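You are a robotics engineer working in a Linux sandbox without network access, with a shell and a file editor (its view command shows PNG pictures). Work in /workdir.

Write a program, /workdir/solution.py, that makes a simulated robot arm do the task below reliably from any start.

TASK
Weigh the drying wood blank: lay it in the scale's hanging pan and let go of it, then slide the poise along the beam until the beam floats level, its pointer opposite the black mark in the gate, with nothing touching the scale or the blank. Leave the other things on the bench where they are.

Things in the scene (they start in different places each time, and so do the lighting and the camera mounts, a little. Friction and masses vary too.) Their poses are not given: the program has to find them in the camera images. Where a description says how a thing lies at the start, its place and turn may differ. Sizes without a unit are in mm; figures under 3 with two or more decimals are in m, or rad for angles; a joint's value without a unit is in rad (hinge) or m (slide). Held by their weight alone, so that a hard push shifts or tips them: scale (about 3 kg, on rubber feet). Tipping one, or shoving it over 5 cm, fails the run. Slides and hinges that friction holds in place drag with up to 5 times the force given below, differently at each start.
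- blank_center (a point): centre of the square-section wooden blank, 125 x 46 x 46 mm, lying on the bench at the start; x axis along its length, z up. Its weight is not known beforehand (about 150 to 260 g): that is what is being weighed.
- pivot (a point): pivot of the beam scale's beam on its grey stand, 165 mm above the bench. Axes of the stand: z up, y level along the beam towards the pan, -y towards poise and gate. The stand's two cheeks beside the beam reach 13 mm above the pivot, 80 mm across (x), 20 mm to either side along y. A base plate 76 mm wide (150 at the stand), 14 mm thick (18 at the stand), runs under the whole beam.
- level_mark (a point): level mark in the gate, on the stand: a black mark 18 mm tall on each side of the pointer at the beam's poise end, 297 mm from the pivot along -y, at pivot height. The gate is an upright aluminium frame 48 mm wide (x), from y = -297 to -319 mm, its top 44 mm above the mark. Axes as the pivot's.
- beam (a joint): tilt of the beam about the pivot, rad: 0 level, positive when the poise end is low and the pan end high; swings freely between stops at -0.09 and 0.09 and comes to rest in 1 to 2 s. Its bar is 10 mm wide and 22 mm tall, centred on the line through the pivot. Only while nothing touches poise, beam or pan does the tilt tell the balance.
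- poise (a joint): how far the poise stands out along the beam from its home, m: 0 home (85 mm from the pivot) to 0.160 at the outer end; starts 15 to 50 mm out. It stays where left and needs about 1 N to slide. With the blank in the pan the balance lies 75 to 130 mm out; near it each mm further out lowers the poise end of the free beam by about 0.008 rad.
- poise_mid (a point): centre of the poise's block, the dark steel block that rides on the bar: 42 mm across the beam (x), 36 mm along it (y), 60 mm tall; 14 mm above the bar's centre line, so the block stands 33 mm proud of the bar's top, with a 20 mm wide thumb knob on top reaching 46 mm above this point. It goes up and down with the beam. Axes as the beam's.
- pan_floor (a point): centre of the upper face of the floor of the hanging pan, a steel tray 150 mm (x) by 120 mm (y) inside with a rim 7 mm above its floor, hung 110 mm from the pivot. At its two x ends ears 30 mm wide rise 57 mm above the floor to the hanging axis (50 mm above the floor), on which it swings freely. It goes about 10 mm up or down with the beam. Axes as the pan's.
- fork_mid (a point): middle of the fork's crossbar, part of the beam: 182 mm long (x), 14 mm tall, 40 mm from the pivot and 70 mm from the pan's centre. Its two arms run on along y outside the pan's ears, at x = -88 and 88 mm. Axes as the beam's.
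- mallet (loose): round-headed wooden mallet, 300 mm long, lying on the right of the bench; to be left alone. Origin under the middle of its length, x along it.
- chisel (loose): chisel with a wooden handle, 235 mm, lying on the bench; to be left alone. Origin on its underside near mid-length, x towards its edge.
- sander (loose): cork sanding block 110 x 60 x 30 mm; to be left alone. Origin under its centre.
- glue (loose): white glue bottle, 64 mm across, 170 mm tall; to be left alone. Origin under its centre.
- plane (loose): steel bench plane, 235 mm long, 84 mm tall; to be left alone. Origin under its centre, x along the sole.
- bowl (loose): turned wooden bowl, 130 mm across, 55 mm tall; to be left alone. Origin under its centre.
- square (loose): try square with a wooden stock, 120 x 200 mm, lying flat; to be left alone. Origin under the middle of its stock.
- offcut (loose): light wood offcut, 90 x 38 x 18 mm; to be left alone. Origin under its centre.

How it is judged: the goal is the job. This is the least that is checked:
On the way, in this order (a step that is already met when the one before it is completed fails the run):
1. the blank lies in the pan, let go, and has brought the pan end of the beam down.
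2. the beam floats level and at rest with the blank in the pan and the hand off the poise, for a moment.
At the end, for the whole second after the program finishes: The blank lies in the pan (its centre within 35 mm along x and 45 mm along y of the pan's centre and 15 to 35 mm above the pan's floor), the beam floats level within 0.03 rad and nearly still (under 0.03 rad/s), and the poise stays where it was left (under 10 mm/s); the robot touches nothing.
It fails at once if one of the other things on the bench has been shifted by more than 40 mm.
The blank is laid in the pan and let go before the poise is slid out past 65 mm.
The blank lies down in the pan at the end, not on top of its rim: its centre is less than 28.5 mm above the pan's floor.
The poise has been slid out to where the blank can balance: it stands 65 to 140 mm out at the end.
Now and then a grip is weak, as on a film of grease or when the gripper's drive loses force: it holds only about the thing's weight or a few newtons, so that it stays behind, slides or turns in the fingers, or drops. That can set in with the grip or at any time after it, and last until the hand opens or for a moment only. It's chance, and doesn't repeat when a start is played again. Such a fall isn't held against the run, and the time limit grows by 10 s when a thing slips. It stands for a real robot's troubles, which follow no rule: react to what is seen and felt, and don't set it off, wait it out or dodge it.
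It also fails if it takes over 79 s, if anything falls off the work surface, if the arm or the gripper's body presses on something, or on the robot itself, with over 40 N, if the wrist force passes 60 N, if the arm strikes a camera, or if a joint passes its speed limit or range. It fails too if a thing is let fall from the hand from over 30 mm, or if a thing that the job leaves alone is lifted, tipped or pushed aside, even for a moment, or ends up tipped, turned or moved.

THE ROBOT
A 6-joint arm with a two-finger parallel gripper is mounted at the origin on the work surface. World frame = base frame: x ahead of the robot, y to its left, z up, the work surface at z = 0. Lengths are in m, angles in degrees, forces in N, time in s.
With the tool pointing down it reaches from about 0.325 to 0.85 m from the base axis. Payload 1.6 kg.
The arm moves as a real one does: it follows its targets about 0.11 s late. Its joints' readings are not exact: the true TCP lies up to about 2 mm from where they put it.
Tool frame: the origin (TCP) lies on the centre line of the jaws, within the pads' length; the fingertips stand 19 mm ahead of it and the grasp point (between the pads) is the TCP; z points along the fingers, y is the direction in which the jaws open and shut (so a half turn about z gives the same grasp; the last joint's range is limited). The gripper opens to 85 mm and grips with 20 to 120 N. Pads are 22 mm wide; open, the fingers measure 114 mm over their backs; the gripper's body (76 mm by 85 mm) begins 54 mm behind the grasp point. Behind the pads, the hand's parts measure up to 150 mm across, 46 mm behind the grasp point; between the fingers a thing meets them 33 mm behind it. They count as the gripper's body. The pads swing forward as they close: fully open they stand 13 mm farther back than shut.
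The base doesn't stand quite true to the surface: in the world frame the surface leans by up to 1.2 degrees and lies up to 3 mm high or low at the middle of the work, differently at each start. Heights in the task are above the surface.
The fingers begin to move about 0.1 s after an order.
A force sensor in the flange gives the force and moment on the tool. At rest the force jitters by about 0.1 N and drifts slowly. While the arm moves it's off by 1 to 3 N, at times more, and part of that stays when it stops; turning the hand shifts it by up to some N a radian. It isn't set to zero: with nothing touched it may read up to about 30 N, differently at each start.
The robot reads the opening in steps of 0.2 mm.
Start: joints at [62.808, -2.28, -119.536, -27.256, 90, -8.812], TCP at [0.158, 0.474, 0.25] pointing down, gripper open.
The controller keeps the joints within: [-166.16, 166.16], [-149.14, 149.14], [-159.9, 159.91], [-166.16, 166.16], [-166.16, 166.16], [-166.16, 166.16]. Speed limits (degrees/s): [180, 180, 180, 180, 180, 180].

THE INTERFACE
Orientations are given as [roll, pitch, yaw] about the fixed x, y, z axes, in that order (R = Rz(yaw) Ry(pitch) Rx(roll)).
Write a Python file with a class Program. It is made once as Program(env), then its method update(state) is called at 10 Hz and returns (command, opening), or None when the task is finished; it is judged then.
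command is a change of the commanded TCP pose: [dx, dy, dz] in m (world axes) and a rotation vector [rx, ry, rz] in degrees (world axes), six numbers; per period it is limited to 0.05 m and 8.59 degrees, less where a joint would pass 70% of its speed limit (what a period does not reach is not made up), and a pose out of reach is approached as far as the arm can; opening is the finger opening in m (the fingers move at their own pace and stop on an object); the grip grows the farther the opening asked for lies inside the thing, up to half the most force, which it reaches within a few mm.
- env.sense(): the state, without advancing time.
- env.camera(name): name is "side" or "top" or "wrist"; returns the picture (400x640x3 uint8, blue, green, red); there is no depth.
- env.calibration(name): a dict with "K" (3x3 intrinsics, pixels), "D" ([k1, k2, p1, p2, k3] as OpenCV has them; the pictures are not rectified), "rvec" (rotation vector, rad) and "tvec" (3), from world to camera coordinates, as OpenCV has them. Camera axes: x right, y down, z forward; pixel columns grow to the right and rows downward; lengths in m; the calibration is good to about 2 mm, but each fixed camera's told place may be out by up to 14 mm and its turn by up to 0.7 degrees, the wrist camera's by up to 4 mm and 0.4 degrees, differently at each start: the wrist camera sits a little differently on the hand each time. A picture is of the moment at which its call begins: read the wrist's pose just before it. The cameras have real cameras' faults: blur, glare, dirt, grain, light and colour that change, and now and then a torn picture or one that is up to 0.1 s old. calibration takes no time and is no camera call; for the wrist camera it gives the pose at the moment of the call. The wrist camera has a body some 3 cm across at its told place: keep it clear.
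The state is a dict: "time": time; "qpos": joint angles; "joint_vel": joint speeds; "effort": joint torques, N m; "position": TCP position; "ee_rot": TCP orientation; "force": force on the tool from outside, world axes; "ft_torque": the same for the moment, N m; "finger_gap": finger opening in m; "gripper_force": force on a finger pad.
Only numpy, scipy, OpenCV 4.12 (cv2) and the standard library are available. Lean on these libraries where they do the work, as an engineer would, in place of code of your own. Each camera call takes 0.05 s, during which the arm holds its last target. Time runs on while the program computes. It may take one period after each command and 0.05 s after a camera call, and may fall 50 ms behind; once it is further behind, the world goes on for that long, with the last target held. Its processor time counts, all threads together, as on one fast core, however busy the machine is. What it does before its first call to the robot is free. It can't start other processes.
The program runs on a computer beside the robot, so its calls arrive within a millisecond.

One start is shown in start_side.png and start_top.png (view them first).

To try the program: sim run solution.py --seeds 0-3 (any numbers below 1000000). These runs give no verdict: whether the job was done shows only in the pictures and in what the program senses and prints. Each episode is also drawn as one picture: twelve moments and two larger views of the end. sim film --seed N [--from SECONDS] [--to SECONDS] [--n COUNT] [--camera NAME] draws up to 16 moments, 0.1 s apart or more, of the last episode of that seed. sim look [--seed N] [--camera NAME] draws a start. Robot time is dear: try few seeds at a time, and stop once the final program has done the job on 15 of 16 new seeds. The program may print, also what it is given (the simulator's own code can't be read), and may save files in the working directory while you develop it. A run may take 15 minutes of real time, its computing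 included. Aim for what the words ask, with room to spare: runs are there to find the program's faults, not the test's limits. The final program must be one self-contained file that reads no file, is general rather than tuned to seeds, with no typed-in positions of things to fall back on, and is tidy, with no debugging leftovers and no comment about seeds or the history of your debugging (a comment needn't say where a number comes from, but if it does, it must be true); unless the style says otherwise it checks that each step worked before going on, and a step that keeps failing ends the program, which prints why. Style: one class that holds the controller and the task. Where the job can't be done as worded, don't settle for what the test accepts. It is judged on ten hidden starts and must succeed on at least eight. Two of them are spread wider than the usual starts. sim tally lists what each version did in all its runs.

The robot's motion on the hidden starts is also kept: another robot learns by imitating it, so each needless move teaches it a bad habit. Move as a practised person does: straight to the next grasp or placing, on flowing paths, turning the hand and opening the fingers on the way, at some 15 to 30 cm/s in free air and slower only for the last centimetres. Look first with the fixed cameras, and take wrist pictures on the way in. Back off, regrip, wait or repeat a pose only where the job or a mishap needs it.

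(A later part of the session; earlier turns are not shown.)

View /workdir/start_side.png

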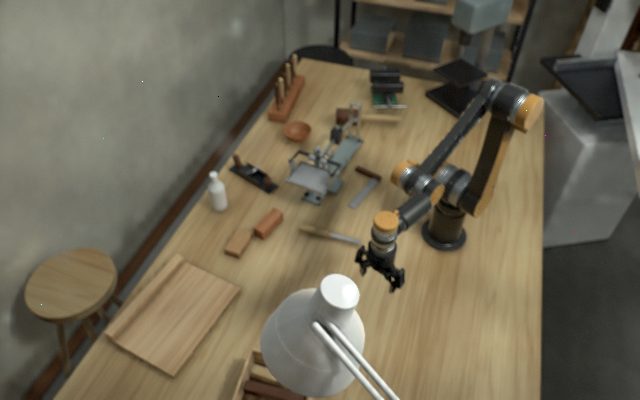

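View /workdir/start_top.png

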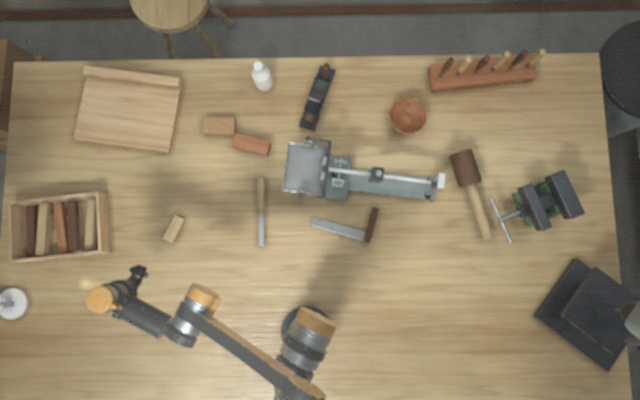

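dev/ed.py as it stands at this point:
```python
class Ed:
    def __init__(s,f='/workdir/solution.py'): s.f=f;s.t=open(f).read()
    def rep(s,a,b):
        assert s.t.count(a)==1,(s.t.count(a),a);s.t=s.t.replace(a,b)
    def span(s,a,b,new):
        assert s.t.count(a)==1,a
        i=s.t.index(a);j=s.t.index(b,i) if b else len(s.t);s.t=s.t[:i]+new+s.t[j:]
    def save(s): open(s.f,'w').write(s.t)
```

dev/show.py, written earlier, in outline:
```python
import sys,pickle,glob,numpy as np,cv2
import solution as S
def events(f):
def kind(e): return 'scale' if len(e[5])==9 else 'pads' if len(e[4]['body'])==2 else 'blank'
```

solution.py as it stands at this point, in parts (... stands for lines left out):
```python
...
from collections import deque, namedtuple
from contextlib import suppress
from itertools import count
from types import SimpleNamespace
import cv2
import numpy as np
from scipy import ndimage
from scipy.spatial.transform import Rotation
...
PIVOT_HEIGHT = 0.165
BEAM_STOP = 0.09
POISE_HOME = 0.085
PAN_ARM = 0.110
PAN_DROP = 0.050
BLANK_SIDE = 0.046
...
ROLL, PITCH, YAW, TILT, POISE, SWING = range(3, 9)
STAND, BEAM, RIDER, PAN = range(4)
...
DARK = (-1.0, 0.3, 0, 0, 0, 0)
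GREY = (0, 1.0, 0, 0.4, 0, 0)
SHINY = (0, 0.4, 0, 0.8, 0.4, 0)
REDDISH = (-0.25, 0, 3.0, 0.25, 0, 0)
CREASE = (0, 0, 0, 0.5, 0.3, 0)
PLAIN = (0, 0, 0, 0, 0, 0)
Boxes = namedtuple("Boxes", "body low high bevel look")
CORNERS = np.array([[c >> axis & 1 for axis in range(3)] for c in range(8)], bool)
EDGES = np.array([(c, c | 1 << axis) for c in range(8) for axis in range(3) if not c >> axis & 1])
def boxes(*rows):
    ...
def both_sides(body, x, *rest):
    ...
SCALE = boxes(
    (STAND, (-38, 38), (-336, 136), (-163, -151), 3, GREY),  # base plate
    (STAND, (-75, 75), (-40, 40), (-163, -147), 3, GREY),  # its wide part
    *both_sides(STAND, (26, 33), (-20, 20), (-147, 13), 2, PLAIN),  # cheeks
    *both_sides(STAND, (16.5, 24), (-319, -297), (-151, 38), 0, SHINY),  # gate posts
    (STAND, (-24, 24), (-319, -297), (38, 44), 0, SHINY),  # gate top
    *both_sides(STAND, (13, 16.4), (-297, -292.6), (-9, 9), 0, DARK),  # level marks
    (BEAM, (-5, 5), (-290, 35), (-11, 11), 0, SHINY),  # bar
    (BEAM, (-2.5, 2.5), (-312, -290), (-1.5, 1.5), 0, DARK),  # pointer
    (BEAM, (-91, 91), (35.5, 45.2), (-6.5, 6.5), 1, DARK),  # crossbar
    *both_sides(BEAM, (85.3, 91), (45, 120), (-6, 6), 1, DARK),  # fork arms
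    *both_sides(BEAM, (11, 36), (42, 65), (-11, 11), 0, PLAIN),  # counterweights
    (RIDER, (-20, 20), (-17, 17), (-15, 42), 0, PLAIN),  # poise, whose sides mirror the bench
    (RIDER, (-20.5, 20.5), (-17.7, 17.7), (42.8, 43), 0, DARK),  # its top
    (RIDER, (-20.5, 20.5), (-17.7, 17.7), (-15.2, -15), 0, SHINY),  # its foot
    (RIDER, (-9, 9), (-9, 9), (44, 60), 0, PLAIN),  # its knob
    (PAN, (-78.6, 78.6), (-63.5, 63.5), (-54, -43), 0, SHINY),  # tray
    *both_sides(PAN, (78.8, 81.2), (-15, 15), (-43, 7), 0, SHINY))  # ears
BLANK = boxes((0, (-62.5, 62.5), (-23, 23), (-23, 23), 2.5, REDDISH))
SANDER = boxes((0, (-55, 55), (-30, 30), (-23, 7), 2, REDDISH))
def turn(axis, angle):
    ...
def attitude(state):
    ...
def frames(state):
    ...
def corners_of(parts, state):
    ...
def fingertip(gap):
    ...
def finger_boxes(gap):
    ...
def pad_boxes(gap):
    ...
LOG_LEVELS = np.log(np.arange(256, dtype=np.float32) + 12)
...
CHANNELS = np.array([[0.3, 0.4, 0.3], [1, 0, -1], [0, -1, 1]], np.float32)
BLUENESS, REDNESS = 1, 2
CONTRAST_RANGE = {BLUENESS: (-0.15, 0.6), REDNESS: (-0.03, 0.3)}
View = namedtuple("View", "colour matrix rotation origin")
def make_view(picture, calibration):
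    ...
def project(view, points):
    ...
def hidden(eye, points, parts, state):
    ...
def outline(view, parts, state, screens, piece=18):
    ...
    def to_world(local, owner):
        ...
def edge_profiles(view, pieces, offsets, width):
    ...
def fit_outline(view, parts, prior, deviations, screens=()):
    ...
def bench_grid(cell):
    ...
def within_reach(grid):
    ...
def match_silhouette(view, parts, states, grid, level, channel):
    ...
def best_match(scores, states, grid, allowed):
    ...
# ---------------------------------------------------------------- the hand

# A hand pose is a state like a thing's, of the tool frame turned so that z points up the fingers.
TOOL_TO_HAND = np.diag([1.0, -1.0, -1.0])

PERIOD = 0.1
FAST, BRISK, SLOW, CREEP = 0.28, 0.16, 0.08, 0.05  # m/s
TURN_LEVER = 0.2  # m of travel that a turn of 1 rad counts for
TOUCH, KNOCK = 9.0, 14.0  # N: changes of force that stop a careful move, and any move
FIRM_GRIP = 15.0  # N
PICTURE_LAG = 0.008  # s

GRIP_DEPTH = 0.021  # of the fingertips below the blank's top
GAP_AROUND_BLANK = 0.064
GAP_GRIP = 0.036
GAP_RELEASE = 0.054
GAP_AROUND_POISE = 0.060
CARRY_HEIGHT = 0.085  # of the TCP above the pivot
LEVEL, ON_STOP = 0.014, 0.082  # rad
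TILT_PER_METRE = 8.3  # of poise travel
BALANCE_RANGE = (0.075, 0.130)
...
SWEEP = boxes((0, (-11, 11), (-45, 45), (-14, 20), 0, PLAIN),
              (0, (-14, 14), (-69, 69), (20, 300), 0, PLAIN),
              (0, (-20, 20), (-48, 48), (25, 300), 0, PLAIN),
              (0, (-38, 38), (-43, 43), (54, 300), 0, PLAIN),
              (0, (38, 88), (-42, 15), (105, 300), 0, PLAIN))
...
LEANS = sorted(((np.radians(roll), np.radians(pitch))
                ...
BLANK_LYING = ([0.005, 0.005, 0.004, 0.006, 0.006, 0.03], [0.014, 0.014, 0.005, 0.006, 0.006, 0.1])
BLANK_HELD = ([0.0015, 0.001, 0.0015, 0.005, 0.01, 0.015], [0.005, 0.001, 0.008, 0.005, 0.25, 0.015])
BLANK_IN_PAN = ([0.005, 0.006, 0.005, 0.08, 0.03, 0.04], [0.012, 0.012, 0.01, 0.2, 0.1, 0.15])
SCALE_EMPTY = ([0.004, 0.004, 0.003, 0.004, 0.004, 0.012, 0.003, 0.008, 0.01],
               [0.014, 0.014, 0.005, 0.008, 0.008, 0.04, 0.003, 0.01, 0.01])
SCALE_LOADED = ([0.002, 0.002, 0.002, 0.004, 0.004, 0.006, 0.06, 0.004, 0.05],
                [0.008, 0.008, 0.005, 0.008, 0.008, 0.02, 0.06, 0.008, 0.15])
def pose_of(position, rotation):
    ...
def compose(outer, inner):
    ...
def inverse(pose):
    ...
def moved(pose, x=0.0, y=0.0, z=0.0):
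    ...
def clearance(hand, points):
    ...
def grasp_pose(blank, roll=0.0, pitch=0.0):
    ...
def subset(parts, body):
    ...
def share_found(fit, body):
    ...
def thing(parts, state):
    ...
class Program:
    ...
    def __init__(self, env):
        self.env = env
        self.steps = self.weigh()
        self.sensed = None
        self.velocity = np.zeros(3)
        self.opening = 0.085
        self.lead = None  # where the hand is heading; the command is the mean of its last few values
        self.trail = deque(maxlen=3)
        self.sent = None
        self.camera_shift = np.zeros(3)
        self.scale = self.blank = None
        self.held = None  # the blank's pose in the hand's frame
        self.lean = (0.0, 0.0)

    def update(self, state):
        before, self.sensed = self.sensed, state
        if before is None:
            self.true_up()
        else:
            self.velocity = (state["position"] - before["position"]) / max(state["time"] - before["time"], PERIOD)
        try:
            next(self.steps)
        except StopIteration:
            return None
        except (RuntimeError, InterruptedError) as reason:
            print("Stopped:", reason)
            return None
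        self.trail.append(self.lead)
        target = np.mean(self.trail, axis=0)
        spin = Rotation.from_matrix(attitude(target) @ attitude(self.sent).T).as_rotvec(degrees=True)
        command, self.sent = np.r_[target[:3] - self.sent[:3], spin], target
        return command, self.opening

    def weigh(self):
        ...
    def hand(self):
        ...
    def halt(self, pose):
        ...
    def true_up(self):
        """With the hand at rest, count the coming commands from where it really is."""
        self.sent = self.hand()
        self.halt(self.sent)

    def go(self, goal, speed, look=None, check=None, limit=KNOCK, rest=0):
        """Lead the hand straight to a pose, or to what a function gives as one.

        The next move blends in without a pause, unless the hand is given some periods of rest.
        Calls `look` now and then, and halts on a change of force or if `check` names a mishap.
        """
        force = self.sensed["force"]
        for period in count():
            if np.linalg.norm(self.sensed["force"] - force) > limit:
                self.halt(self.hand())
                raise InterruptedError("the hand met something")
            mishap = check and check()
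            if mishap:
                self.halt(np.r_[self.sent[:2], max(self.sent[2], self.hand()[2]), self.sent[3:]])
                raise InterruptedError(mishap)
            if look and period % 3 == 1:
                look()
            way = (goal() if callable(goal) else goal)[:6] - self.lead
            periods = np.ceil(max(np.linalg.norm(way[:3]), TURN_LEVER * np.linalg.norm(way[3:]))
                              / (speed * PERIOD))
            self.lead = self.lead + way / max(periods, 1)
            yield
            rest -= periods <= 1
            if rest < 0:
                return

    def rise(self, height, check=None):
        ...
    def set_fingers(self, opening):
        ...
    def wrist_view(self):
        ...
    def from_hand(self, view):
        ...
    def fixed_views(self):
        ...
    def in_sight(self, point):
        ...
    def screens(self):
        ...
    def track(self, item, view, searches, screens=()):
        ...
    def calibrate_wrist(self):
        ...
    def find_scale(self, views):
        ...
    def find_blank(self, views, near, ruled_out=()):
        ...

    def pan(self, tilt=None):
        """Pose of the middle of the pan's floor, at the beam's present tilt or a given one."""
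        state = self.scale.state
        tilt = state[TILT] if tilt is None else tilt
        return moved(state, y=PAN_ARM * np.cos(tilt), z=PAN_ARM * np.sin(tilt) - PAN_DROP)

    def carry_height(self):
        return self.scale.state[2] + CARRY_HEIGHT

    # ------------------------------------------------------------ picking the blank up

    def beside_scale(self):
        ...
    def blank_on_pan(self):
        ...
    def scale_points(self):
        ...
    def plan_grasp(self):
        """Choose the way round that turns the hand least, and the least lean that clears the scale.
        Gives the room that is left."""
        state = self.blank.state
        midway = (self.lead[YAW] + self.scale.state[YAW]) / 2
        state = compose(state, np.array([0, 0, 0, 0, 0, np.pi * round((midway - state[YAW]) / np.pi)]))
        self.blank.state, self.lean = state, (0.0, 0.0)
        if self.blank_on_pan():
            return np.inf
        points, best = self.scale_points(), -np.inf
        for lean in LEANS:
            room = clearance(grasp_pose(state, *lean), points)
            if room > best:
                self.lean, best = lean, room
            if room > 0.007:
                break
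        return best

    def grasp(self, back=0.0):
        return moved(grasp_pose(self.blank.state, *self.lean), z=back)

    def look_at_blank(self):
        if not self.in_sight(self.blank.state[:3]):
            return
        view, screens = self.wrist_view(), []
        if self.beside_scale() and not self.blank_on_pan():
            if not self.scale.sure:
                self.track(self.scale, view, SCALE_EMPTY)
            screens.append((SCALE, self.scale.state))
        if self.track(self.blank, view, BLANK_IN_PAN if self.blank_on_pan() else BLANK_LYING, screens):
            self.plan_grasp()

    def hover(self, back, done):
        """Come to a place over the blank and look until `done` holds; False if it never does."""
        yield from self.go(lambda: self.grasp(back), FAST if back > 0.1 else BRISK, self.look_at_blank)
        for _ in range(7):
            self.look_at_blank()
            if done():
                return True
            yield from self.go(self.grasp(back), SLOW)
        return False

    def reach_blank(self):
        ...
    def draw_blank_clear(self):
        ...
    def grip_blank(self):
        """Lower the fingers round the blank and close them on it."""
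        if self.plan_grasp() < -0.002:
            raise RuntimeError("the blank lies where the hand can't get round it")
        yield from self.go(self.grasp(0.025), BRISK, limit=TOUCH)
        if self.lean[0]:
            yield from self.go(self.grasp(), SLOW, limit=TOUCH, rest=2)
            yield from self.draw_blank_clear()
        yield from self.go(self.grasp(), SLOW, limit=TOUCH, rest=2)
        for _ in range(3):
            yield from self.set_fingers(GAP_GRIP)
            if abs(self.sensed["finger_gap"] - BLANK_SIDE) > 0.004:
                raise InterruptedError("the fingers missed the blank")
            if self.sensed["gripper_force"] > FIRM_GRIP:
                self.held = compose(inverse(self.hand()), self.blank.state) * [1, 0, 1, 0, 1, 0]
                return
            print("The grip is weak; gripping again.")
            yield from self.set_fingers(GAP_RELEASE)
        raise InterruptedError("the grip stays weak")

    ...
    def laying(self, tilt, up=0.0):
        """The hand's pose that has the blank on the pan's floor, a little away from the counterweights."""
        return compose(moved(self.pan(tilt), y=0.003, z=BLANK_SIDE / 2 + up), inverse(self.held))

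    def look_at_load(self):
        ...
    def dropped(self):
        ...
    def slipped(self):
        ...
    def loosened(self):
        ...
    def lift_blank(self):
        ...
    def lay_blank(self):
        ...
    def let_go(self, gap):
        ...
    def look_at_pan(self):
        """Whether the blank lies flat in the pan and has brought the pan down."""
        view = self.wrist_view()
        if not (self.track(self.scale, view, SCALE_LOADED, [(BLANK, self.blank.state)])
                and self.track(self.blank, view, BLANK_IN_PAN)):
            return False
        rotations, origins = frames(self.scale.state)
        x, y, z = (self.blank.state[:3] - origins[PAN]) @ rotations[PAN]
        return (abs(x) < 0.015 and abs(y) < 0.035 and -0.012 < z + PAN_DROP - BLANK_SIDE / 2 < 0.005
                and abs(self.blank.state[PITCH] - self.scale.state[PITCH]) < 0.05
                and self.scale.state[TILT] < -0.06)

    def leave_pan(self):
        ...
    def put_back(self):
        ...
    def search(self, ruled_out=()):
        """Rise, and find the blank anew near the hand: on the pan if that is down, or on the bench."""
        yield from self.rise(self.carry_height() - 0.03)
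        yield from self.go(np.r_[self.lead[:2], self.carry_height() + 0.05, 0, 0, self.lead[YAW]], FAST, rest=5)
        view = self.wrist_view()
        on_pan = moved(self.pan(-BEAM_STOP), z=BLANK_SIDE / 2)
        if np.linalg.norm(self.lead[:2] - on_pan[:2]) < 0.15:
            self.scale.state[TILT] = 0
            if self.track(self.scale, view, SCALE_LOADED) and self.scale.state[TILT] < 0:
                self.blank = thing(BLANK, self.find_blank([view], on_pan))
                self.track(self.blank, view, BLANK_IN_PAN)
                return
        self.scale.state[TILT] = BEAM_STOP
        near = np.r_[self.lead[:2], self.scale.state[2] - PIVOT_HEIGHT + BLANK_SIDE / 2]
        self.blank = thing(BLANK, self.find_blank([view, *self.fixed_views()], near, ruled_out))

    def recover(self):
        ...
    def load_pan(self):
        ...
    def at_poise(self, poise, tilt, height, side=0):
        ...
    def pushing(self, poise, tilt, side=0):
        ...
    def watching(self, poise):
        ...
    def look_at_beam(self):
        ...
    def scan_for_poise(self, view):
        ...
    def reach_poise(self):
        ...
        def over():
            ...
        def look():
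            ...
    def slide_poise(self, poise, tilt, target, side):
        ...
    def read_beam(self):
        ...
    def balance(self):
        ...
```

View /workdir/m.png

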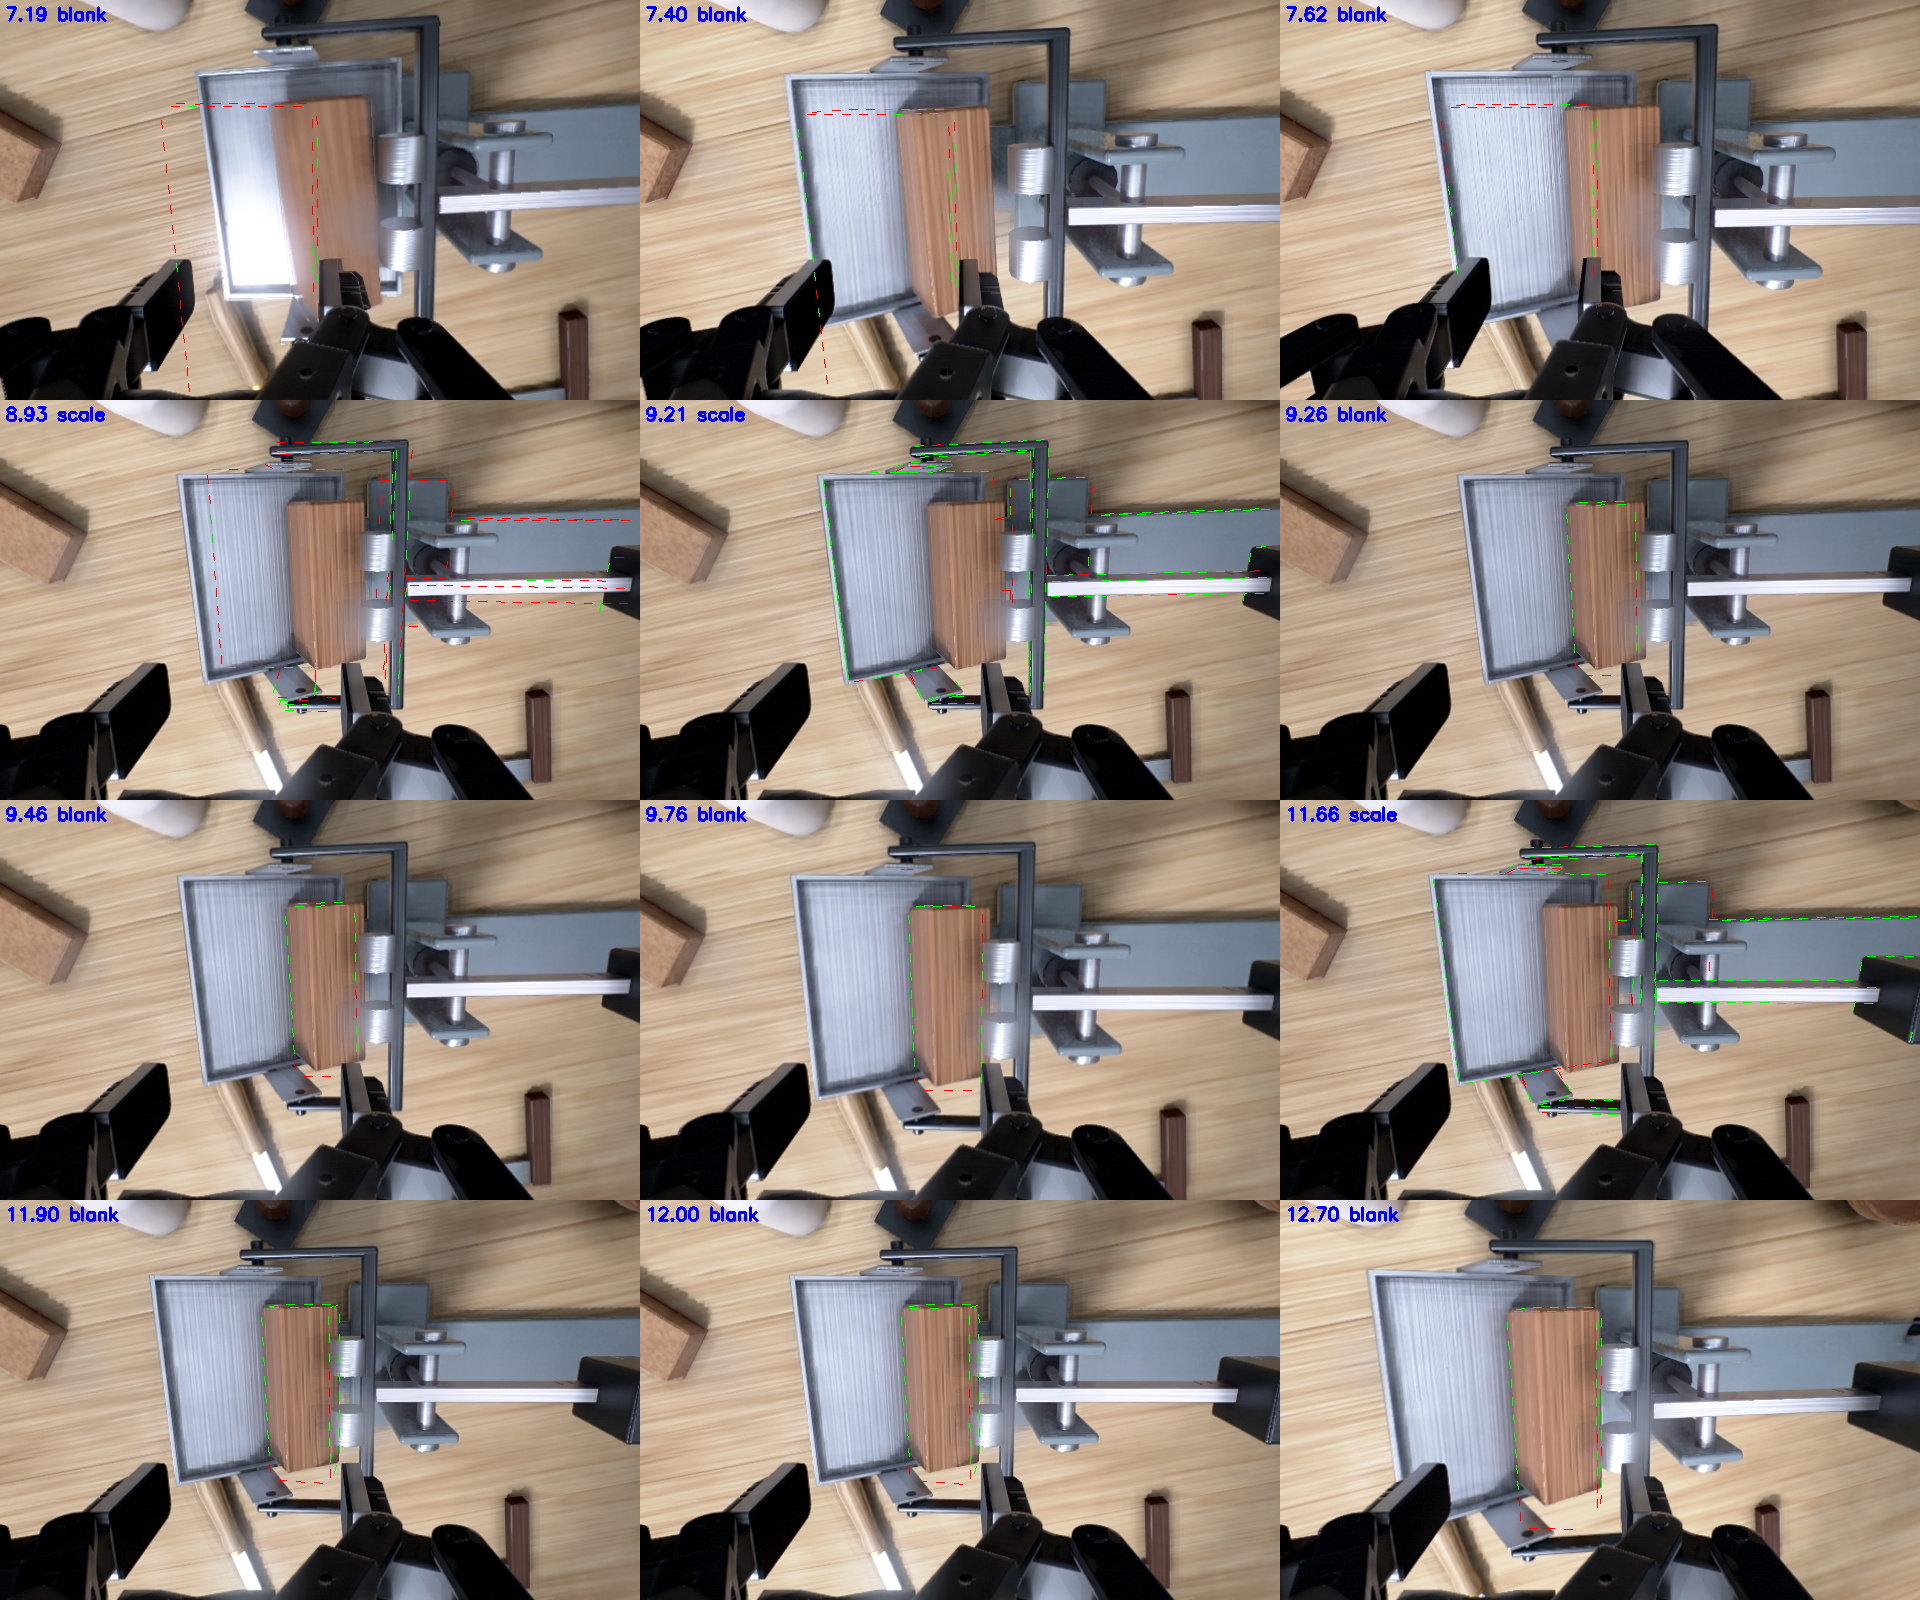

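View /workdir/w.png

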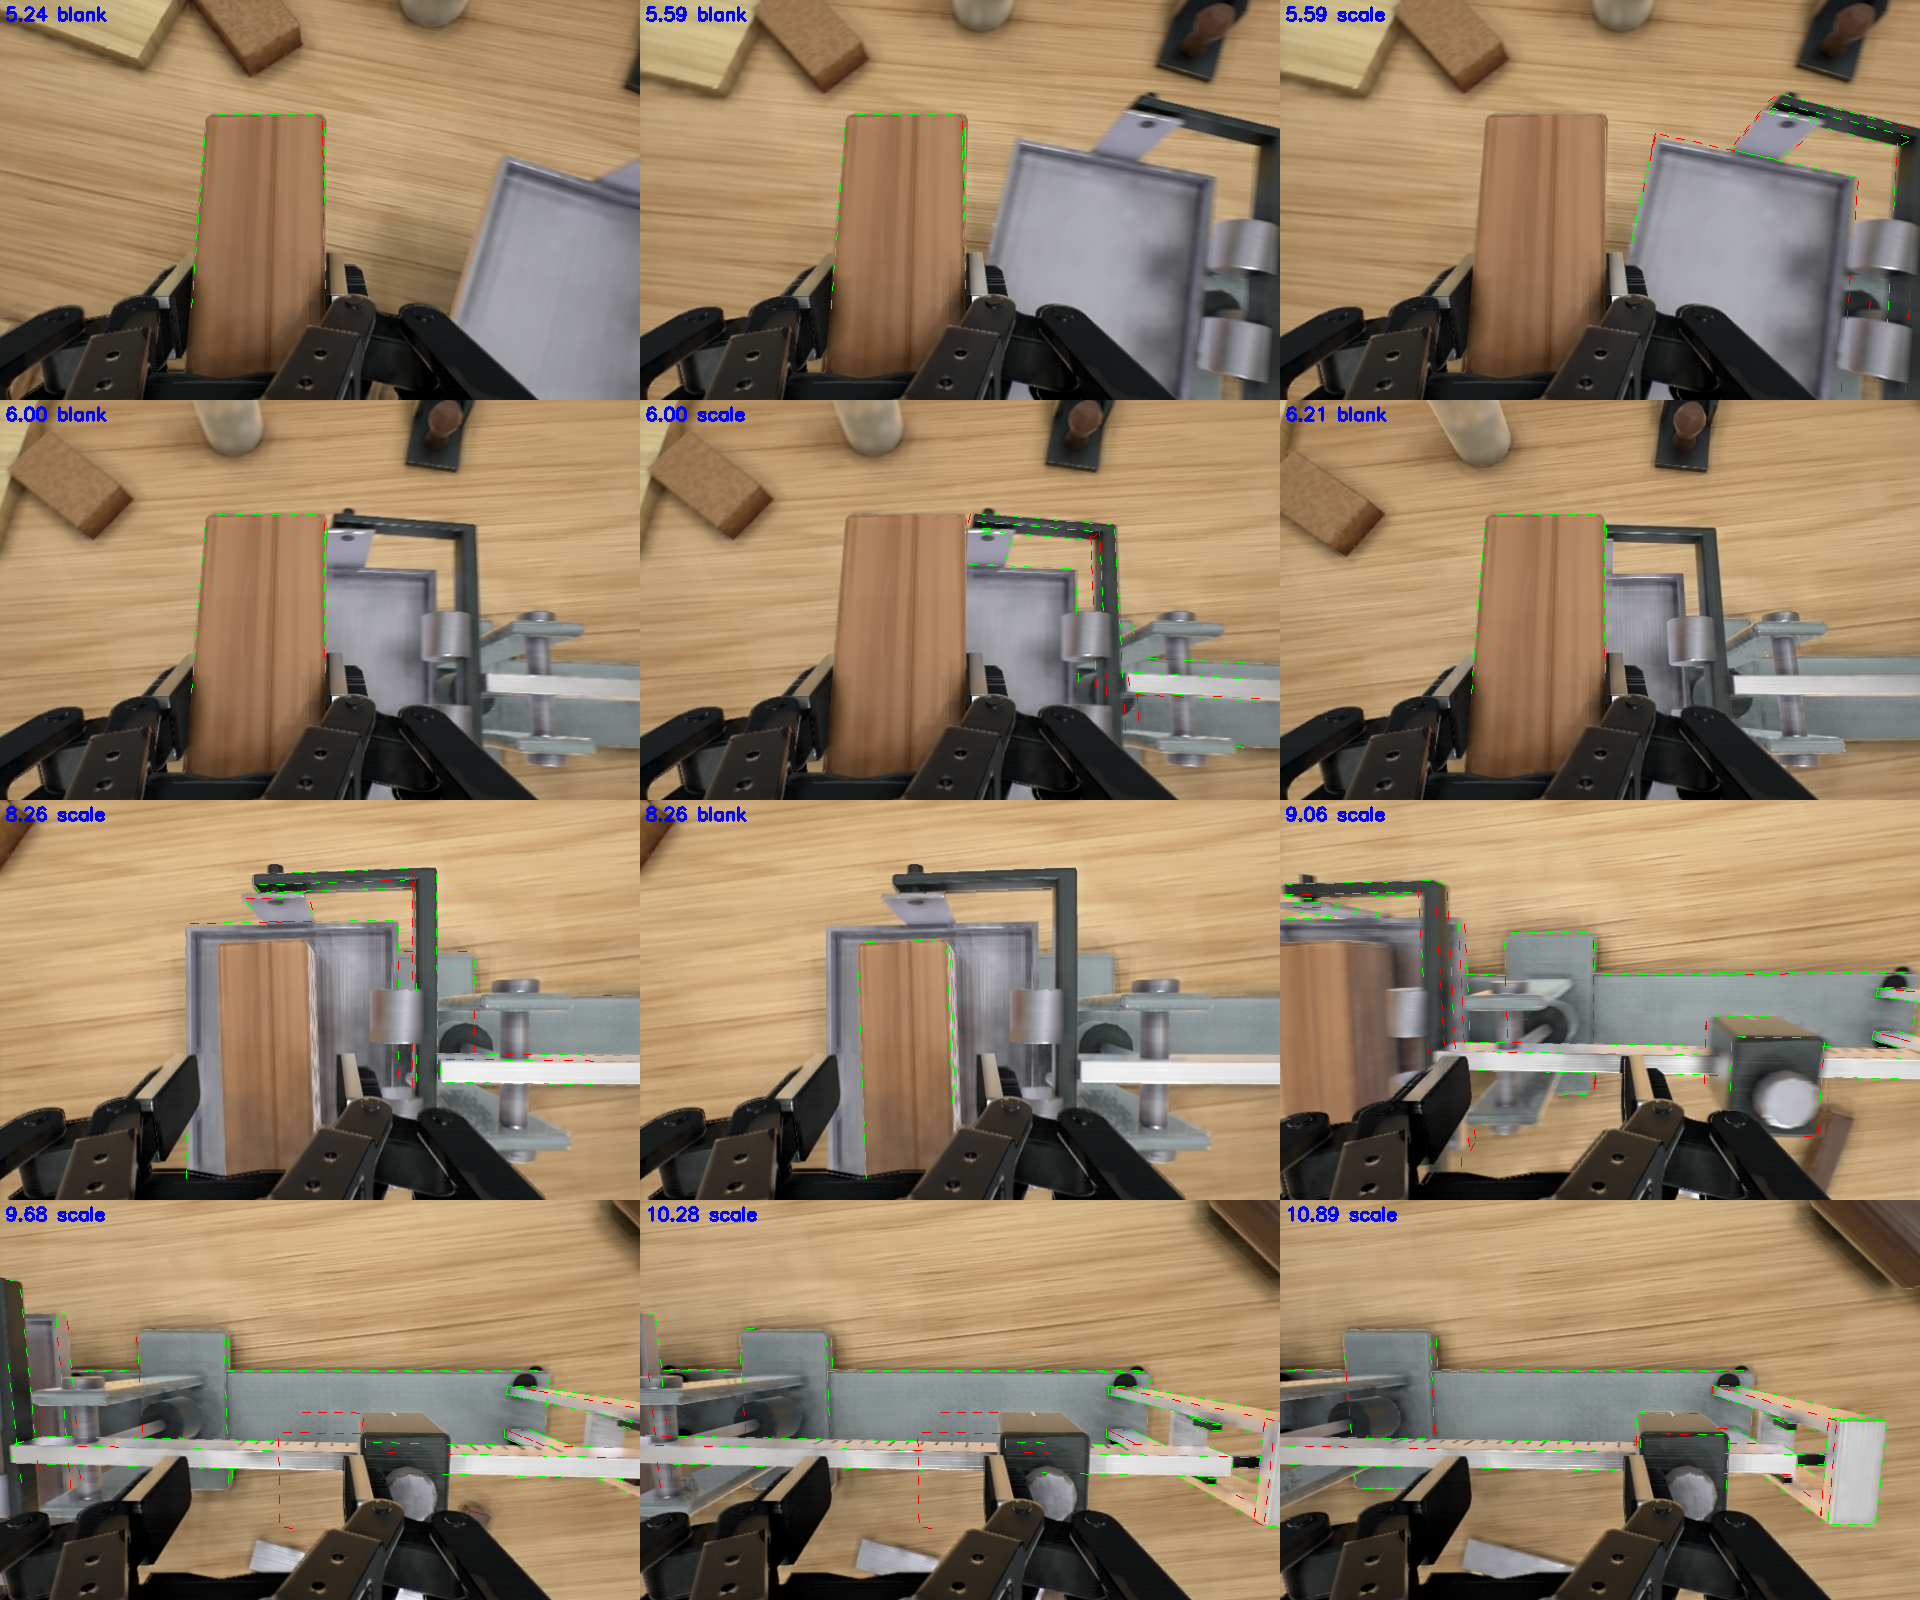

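```bash
cd /workdir; export OMP_NUM_THREADS=1 OPENBLAS_NUM_THREADS=1; python3 - <<'E'
import sys,re;sys.path.insert(0,'dev')
from ed import Ed
e=Ed()
e.rep("TURN_LEVER = 0.2  # m of travel that a turn of 1 rad counts for","LEVERS = np.array([1, 1, 1, 0.5, 0.5, 0.2])  # what a change of each part of a pose counts for, in m")
e.rep('''            periods = np.ceil(max(np.linalg.norm(way[:3]), TURN_LEVER * np.linalg.norm(way[3:]))
                              / (speed * PERIOD))
''','''            periods = np.ceil(np.linalg.norm((way * LEVERS).reshape(2, 3), axis=1).max() / (speed * PERIOD))
''')
e.rep("        self.sent = None\n","        self.sent = None  # the pose that the commands so far add up to\n        self.path = deque(maxlen=4)  # the last few poses commanded\n")
e.rep("max(state[\"time\"] - before[\"time\"], PERIOD)\n","max(state[\"time\"] - before[\"time\"], PERIOD)\n            self.make_up()\n")
e.rep("        return command, self.opening\n","        self.path.append(target)\n        return command, self.opening\n")
e.rep('''        self.halt(self.sent)

''','''        self.halt(self.sent)
        self.path.extend([self.sent] * self.path.maxlen)

    def make_up(self):
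        """Make up for motion that the joints' speed limits cut off, which shows as the hand leaving its path."""
        path = np.array(self.path)
        errors = self.hand() - np.linspace(path[:-1], path[1:], 10).reshape(-1, 6)
        distances = np.linalg.norm(errors * LEVERS, axis=1)
        if distances.min() > 0.01:
            self.sent = self.sent + 0.3 * errors[distances.argmin()]

''')
e.rep("y=0.003, z=BLANK_SIDE / 2 + up), inverse(self.held))","y=aside, z=BLANK_SIDE / 2 + up), inverse(self.held))")
e.rep('''a little away from the counterweights."""
''','''a little away from the counterweights."""
        aside = 0.003 + 0.008 * abs(self.held[PITCH])
''')
e.rep('''        if self.track(self.blank, view, BLANK_IN_PAN if self.blank_on_pan() else BLANK_LYING, screens):
            self.plan_grasp()
''','''        fit = self.track(self.blank, view, BLANK_IN_PAN if self.blank_on_pan() else BLANK_LYING, screens)
        if fit and fit.support < 0.8:
            rival = fit_outline(view, SANDER, fit.state, BLANK_LYING[1], self.screens() + screens)
            if rival and rival.support > fit.support:
                self.blank.seen = self.blank.sure = False
        if fit:
            self.plan_grasp()
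''')
e.rep('''            return np.inf
''','''            return compose(inverse(self.scale.state[:6]), state)[1] - (PAN_ARM - 0.015)
''')
e.rep("yield from self.go(self.grasp(0.025), BRISK, limit=TOUCH)","yield from self.go(self.grasp(0.025), SLOW if self.blank_on_pan() else BRISK, limit=TOUCH)")
e.rep('''                self.blank = thing(BLANK, self.find_blank([view], on_pan))
''','''                tray = self.tray()
                found = compose(inverse(tray), self.find_blank([view], on_pan))
                self.blank = thing(BLANK, compose(tray, np.r_[found[:2], BLANK_SIDE / 2, 0, 0, found[YAW]]))
''')
e.rep('''        rotations, origins = frames(self.scale.state)
        x, y, z = (self.blank.state[:3] - origins[PAN]) @ rotations[PAN]
        return (abs(x) < 0.015 and abs(y) < 0.035 and -0.012 < z + PAN_DROP - BLANK_SIDE / 2 < 0.005
                and abs(self.blank.state[PITCH] - self.scale.state[PITCH]) < 0.05
                and self.scale.state[TILT] < -0.06)
''','''        x, y, z, roll, pitch, _ = compose(inverse(self.tray()), self.blank.state)
        return (abs(x) < 0.015 and abs(y) < 0.042 and -0.012 < z - BLANK_SIDE / 2 < 0.004
                and abs(roll) < 0.2 and abs(pitch) < 0.05 and self.scale.state[TILT] < -0.05)
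''')
e.rep('''    def carry_height''','''    def tray(self):
        """Pose of the middle of the pan's floor as it was last seen, swing included."""
        rotations, origins = frames(self.scale.state)
        return moved(pose_of(origins[PAN], rotations[PAN]), z=-PAN_DROP)

    def carry_height''')
e.rep('''the middle of the pan's floor, at the beam's present tilt or a given one.''','''the middle of the pan's floor, hanging straight, at the beam's present tilt or a given one.''')
e.save()
E
cat > dev/t_misc.py <<'E'
import sys;sys.path.insert(0,'dev')
from show import *
from collections import deque
def V(pic,e): return S.make_view(pic[4],pic[3])._replace(rotation=e[3]['rotation'],origin=e[3]['origin'])
for f in sorted(glob.glob('data/r*'))[8:]:
    o='';path=deque(maxlen=4);mx=0;P=S.Program(None)
    for e in events(f):
        if e[0]=='pic': pic=e
        if e[0]=='tick':
            P.sensed=e[1]
            if len(path)==4:
                p=np.array(path);mx=max(mx,np.linalg.norm((P.hand()-np.linspace(p[:-1],p[1:],10).reshape(-1,6))*S.LEVERS,axis=1).min())
            path.append(e[2])
        if e[0]=='fit' and 'look_at_blank' in e[2] and kind(e)=='blank' and e[8] and .6<e[8].support<.8 and e[1]<6:
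            r=S.fit_outline(V(pic,e),S.SANDER,e[8].state,S.BLANK_LYING[1],[(S.Boxes(**b),q) for b,q in e[7]]);o+=' %.2f/%.2f'%(e[8].support,r.support)
    print(f[-9:],'path %.1f'%(mx*1e3),o)
for e in events('21246'):
    if e[0]=='pic': pic=e
    if e[0]=='fit' and 'search' in e[2] and kind(e)=='scale' and e[8].support>.8:
        v=V(pic,e);P=S.Program(None);P.sensed=pic[2];P.scale=S.thing(S.SCALE,e[8].state);P.wrist_view=lambda:v
        tray=P.tray();found=S.compose(S.inverse(tray),P.find_blank([v],S.moved(P.pan(-.09),z=.023)))
        P.blank=S.thing(S.BLANK,S.compose(tray,np.r_[found[:2],.023,0,0,found[5]]));r=P.track(P.blank,v,S.BLANK_IN_PAN)
        print(found.round(3),r and r.support,P.look_at_pan(),S.compose(S.inverse(P.tray()),P.blank.state).round(3))
E
python3 dev/t_misc.py
```

```text
_2545.pkl path 4.6 
_2547.pkl path 5.8 
_2548.pkl path 5.6  0.68/0.48
15289.pkl path 5.4  0.72/0.46 0.72/0.46 0.79/0.59
18016.pkl path 4.8  0.62/0.58 0.79/0.39
21014.pkl path 4.7  0.73/0.48 0.73/0.48
21015.pkl path 5.4 
21016.pkl path 4.7  0.76/0.76
21018.pkl path 4.8  0.78/0.17 0.70/0.80 0.75/0.80
_1016.pkl path 5.0  0.79/0.67 0.75/0.62
_1017.pkl path 6.3  0.76/0.48 0.76/0.50
_1021.pkl path 5.8  0.64/0.50 0.79/0.52
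11096.pkl path 5.3  0.64/0.46 0.68/0.46 0.75/0.36
11097.pkl path 6.4  0.65/0.95 0.68/1.00
11100.pkl path 75.7  0.79/0.39 0.79/0.77 0.71/0.86
21243.pkl path 5.3  0.68/0.72
21246.pkl path 9.0  0.64/0.62 0.76/0.62 0.67/0.62 0.67/0.62 0.62/0.58 0.62/0.62 0.73/0.62 0.73/0.62
[-0.006 -0.031  0.028  0.331  0.011  3.11 ] 0.782608695652174 True [-0.006 -0.032  0.026 -0.032 -0.008  3.132]
[ 0.001 -0.035  0.032  0.347  0.015  3.109] 0.84 True [-0.005 -0.035  0.019 -0.082 -0.003  3.137]
[-0.006 -0.031  0.031  0.343  0.016  3.11 ] 0.782608695652174 True [-0.005 -0.033  0.024 -0.042 -0.009  3.135]
[-0.001 -0.035  0.032  0.345  0.013  3.112] 0.84 True [-0.005 -0.035  0.019 -0.084 -0.011  3.135]
```

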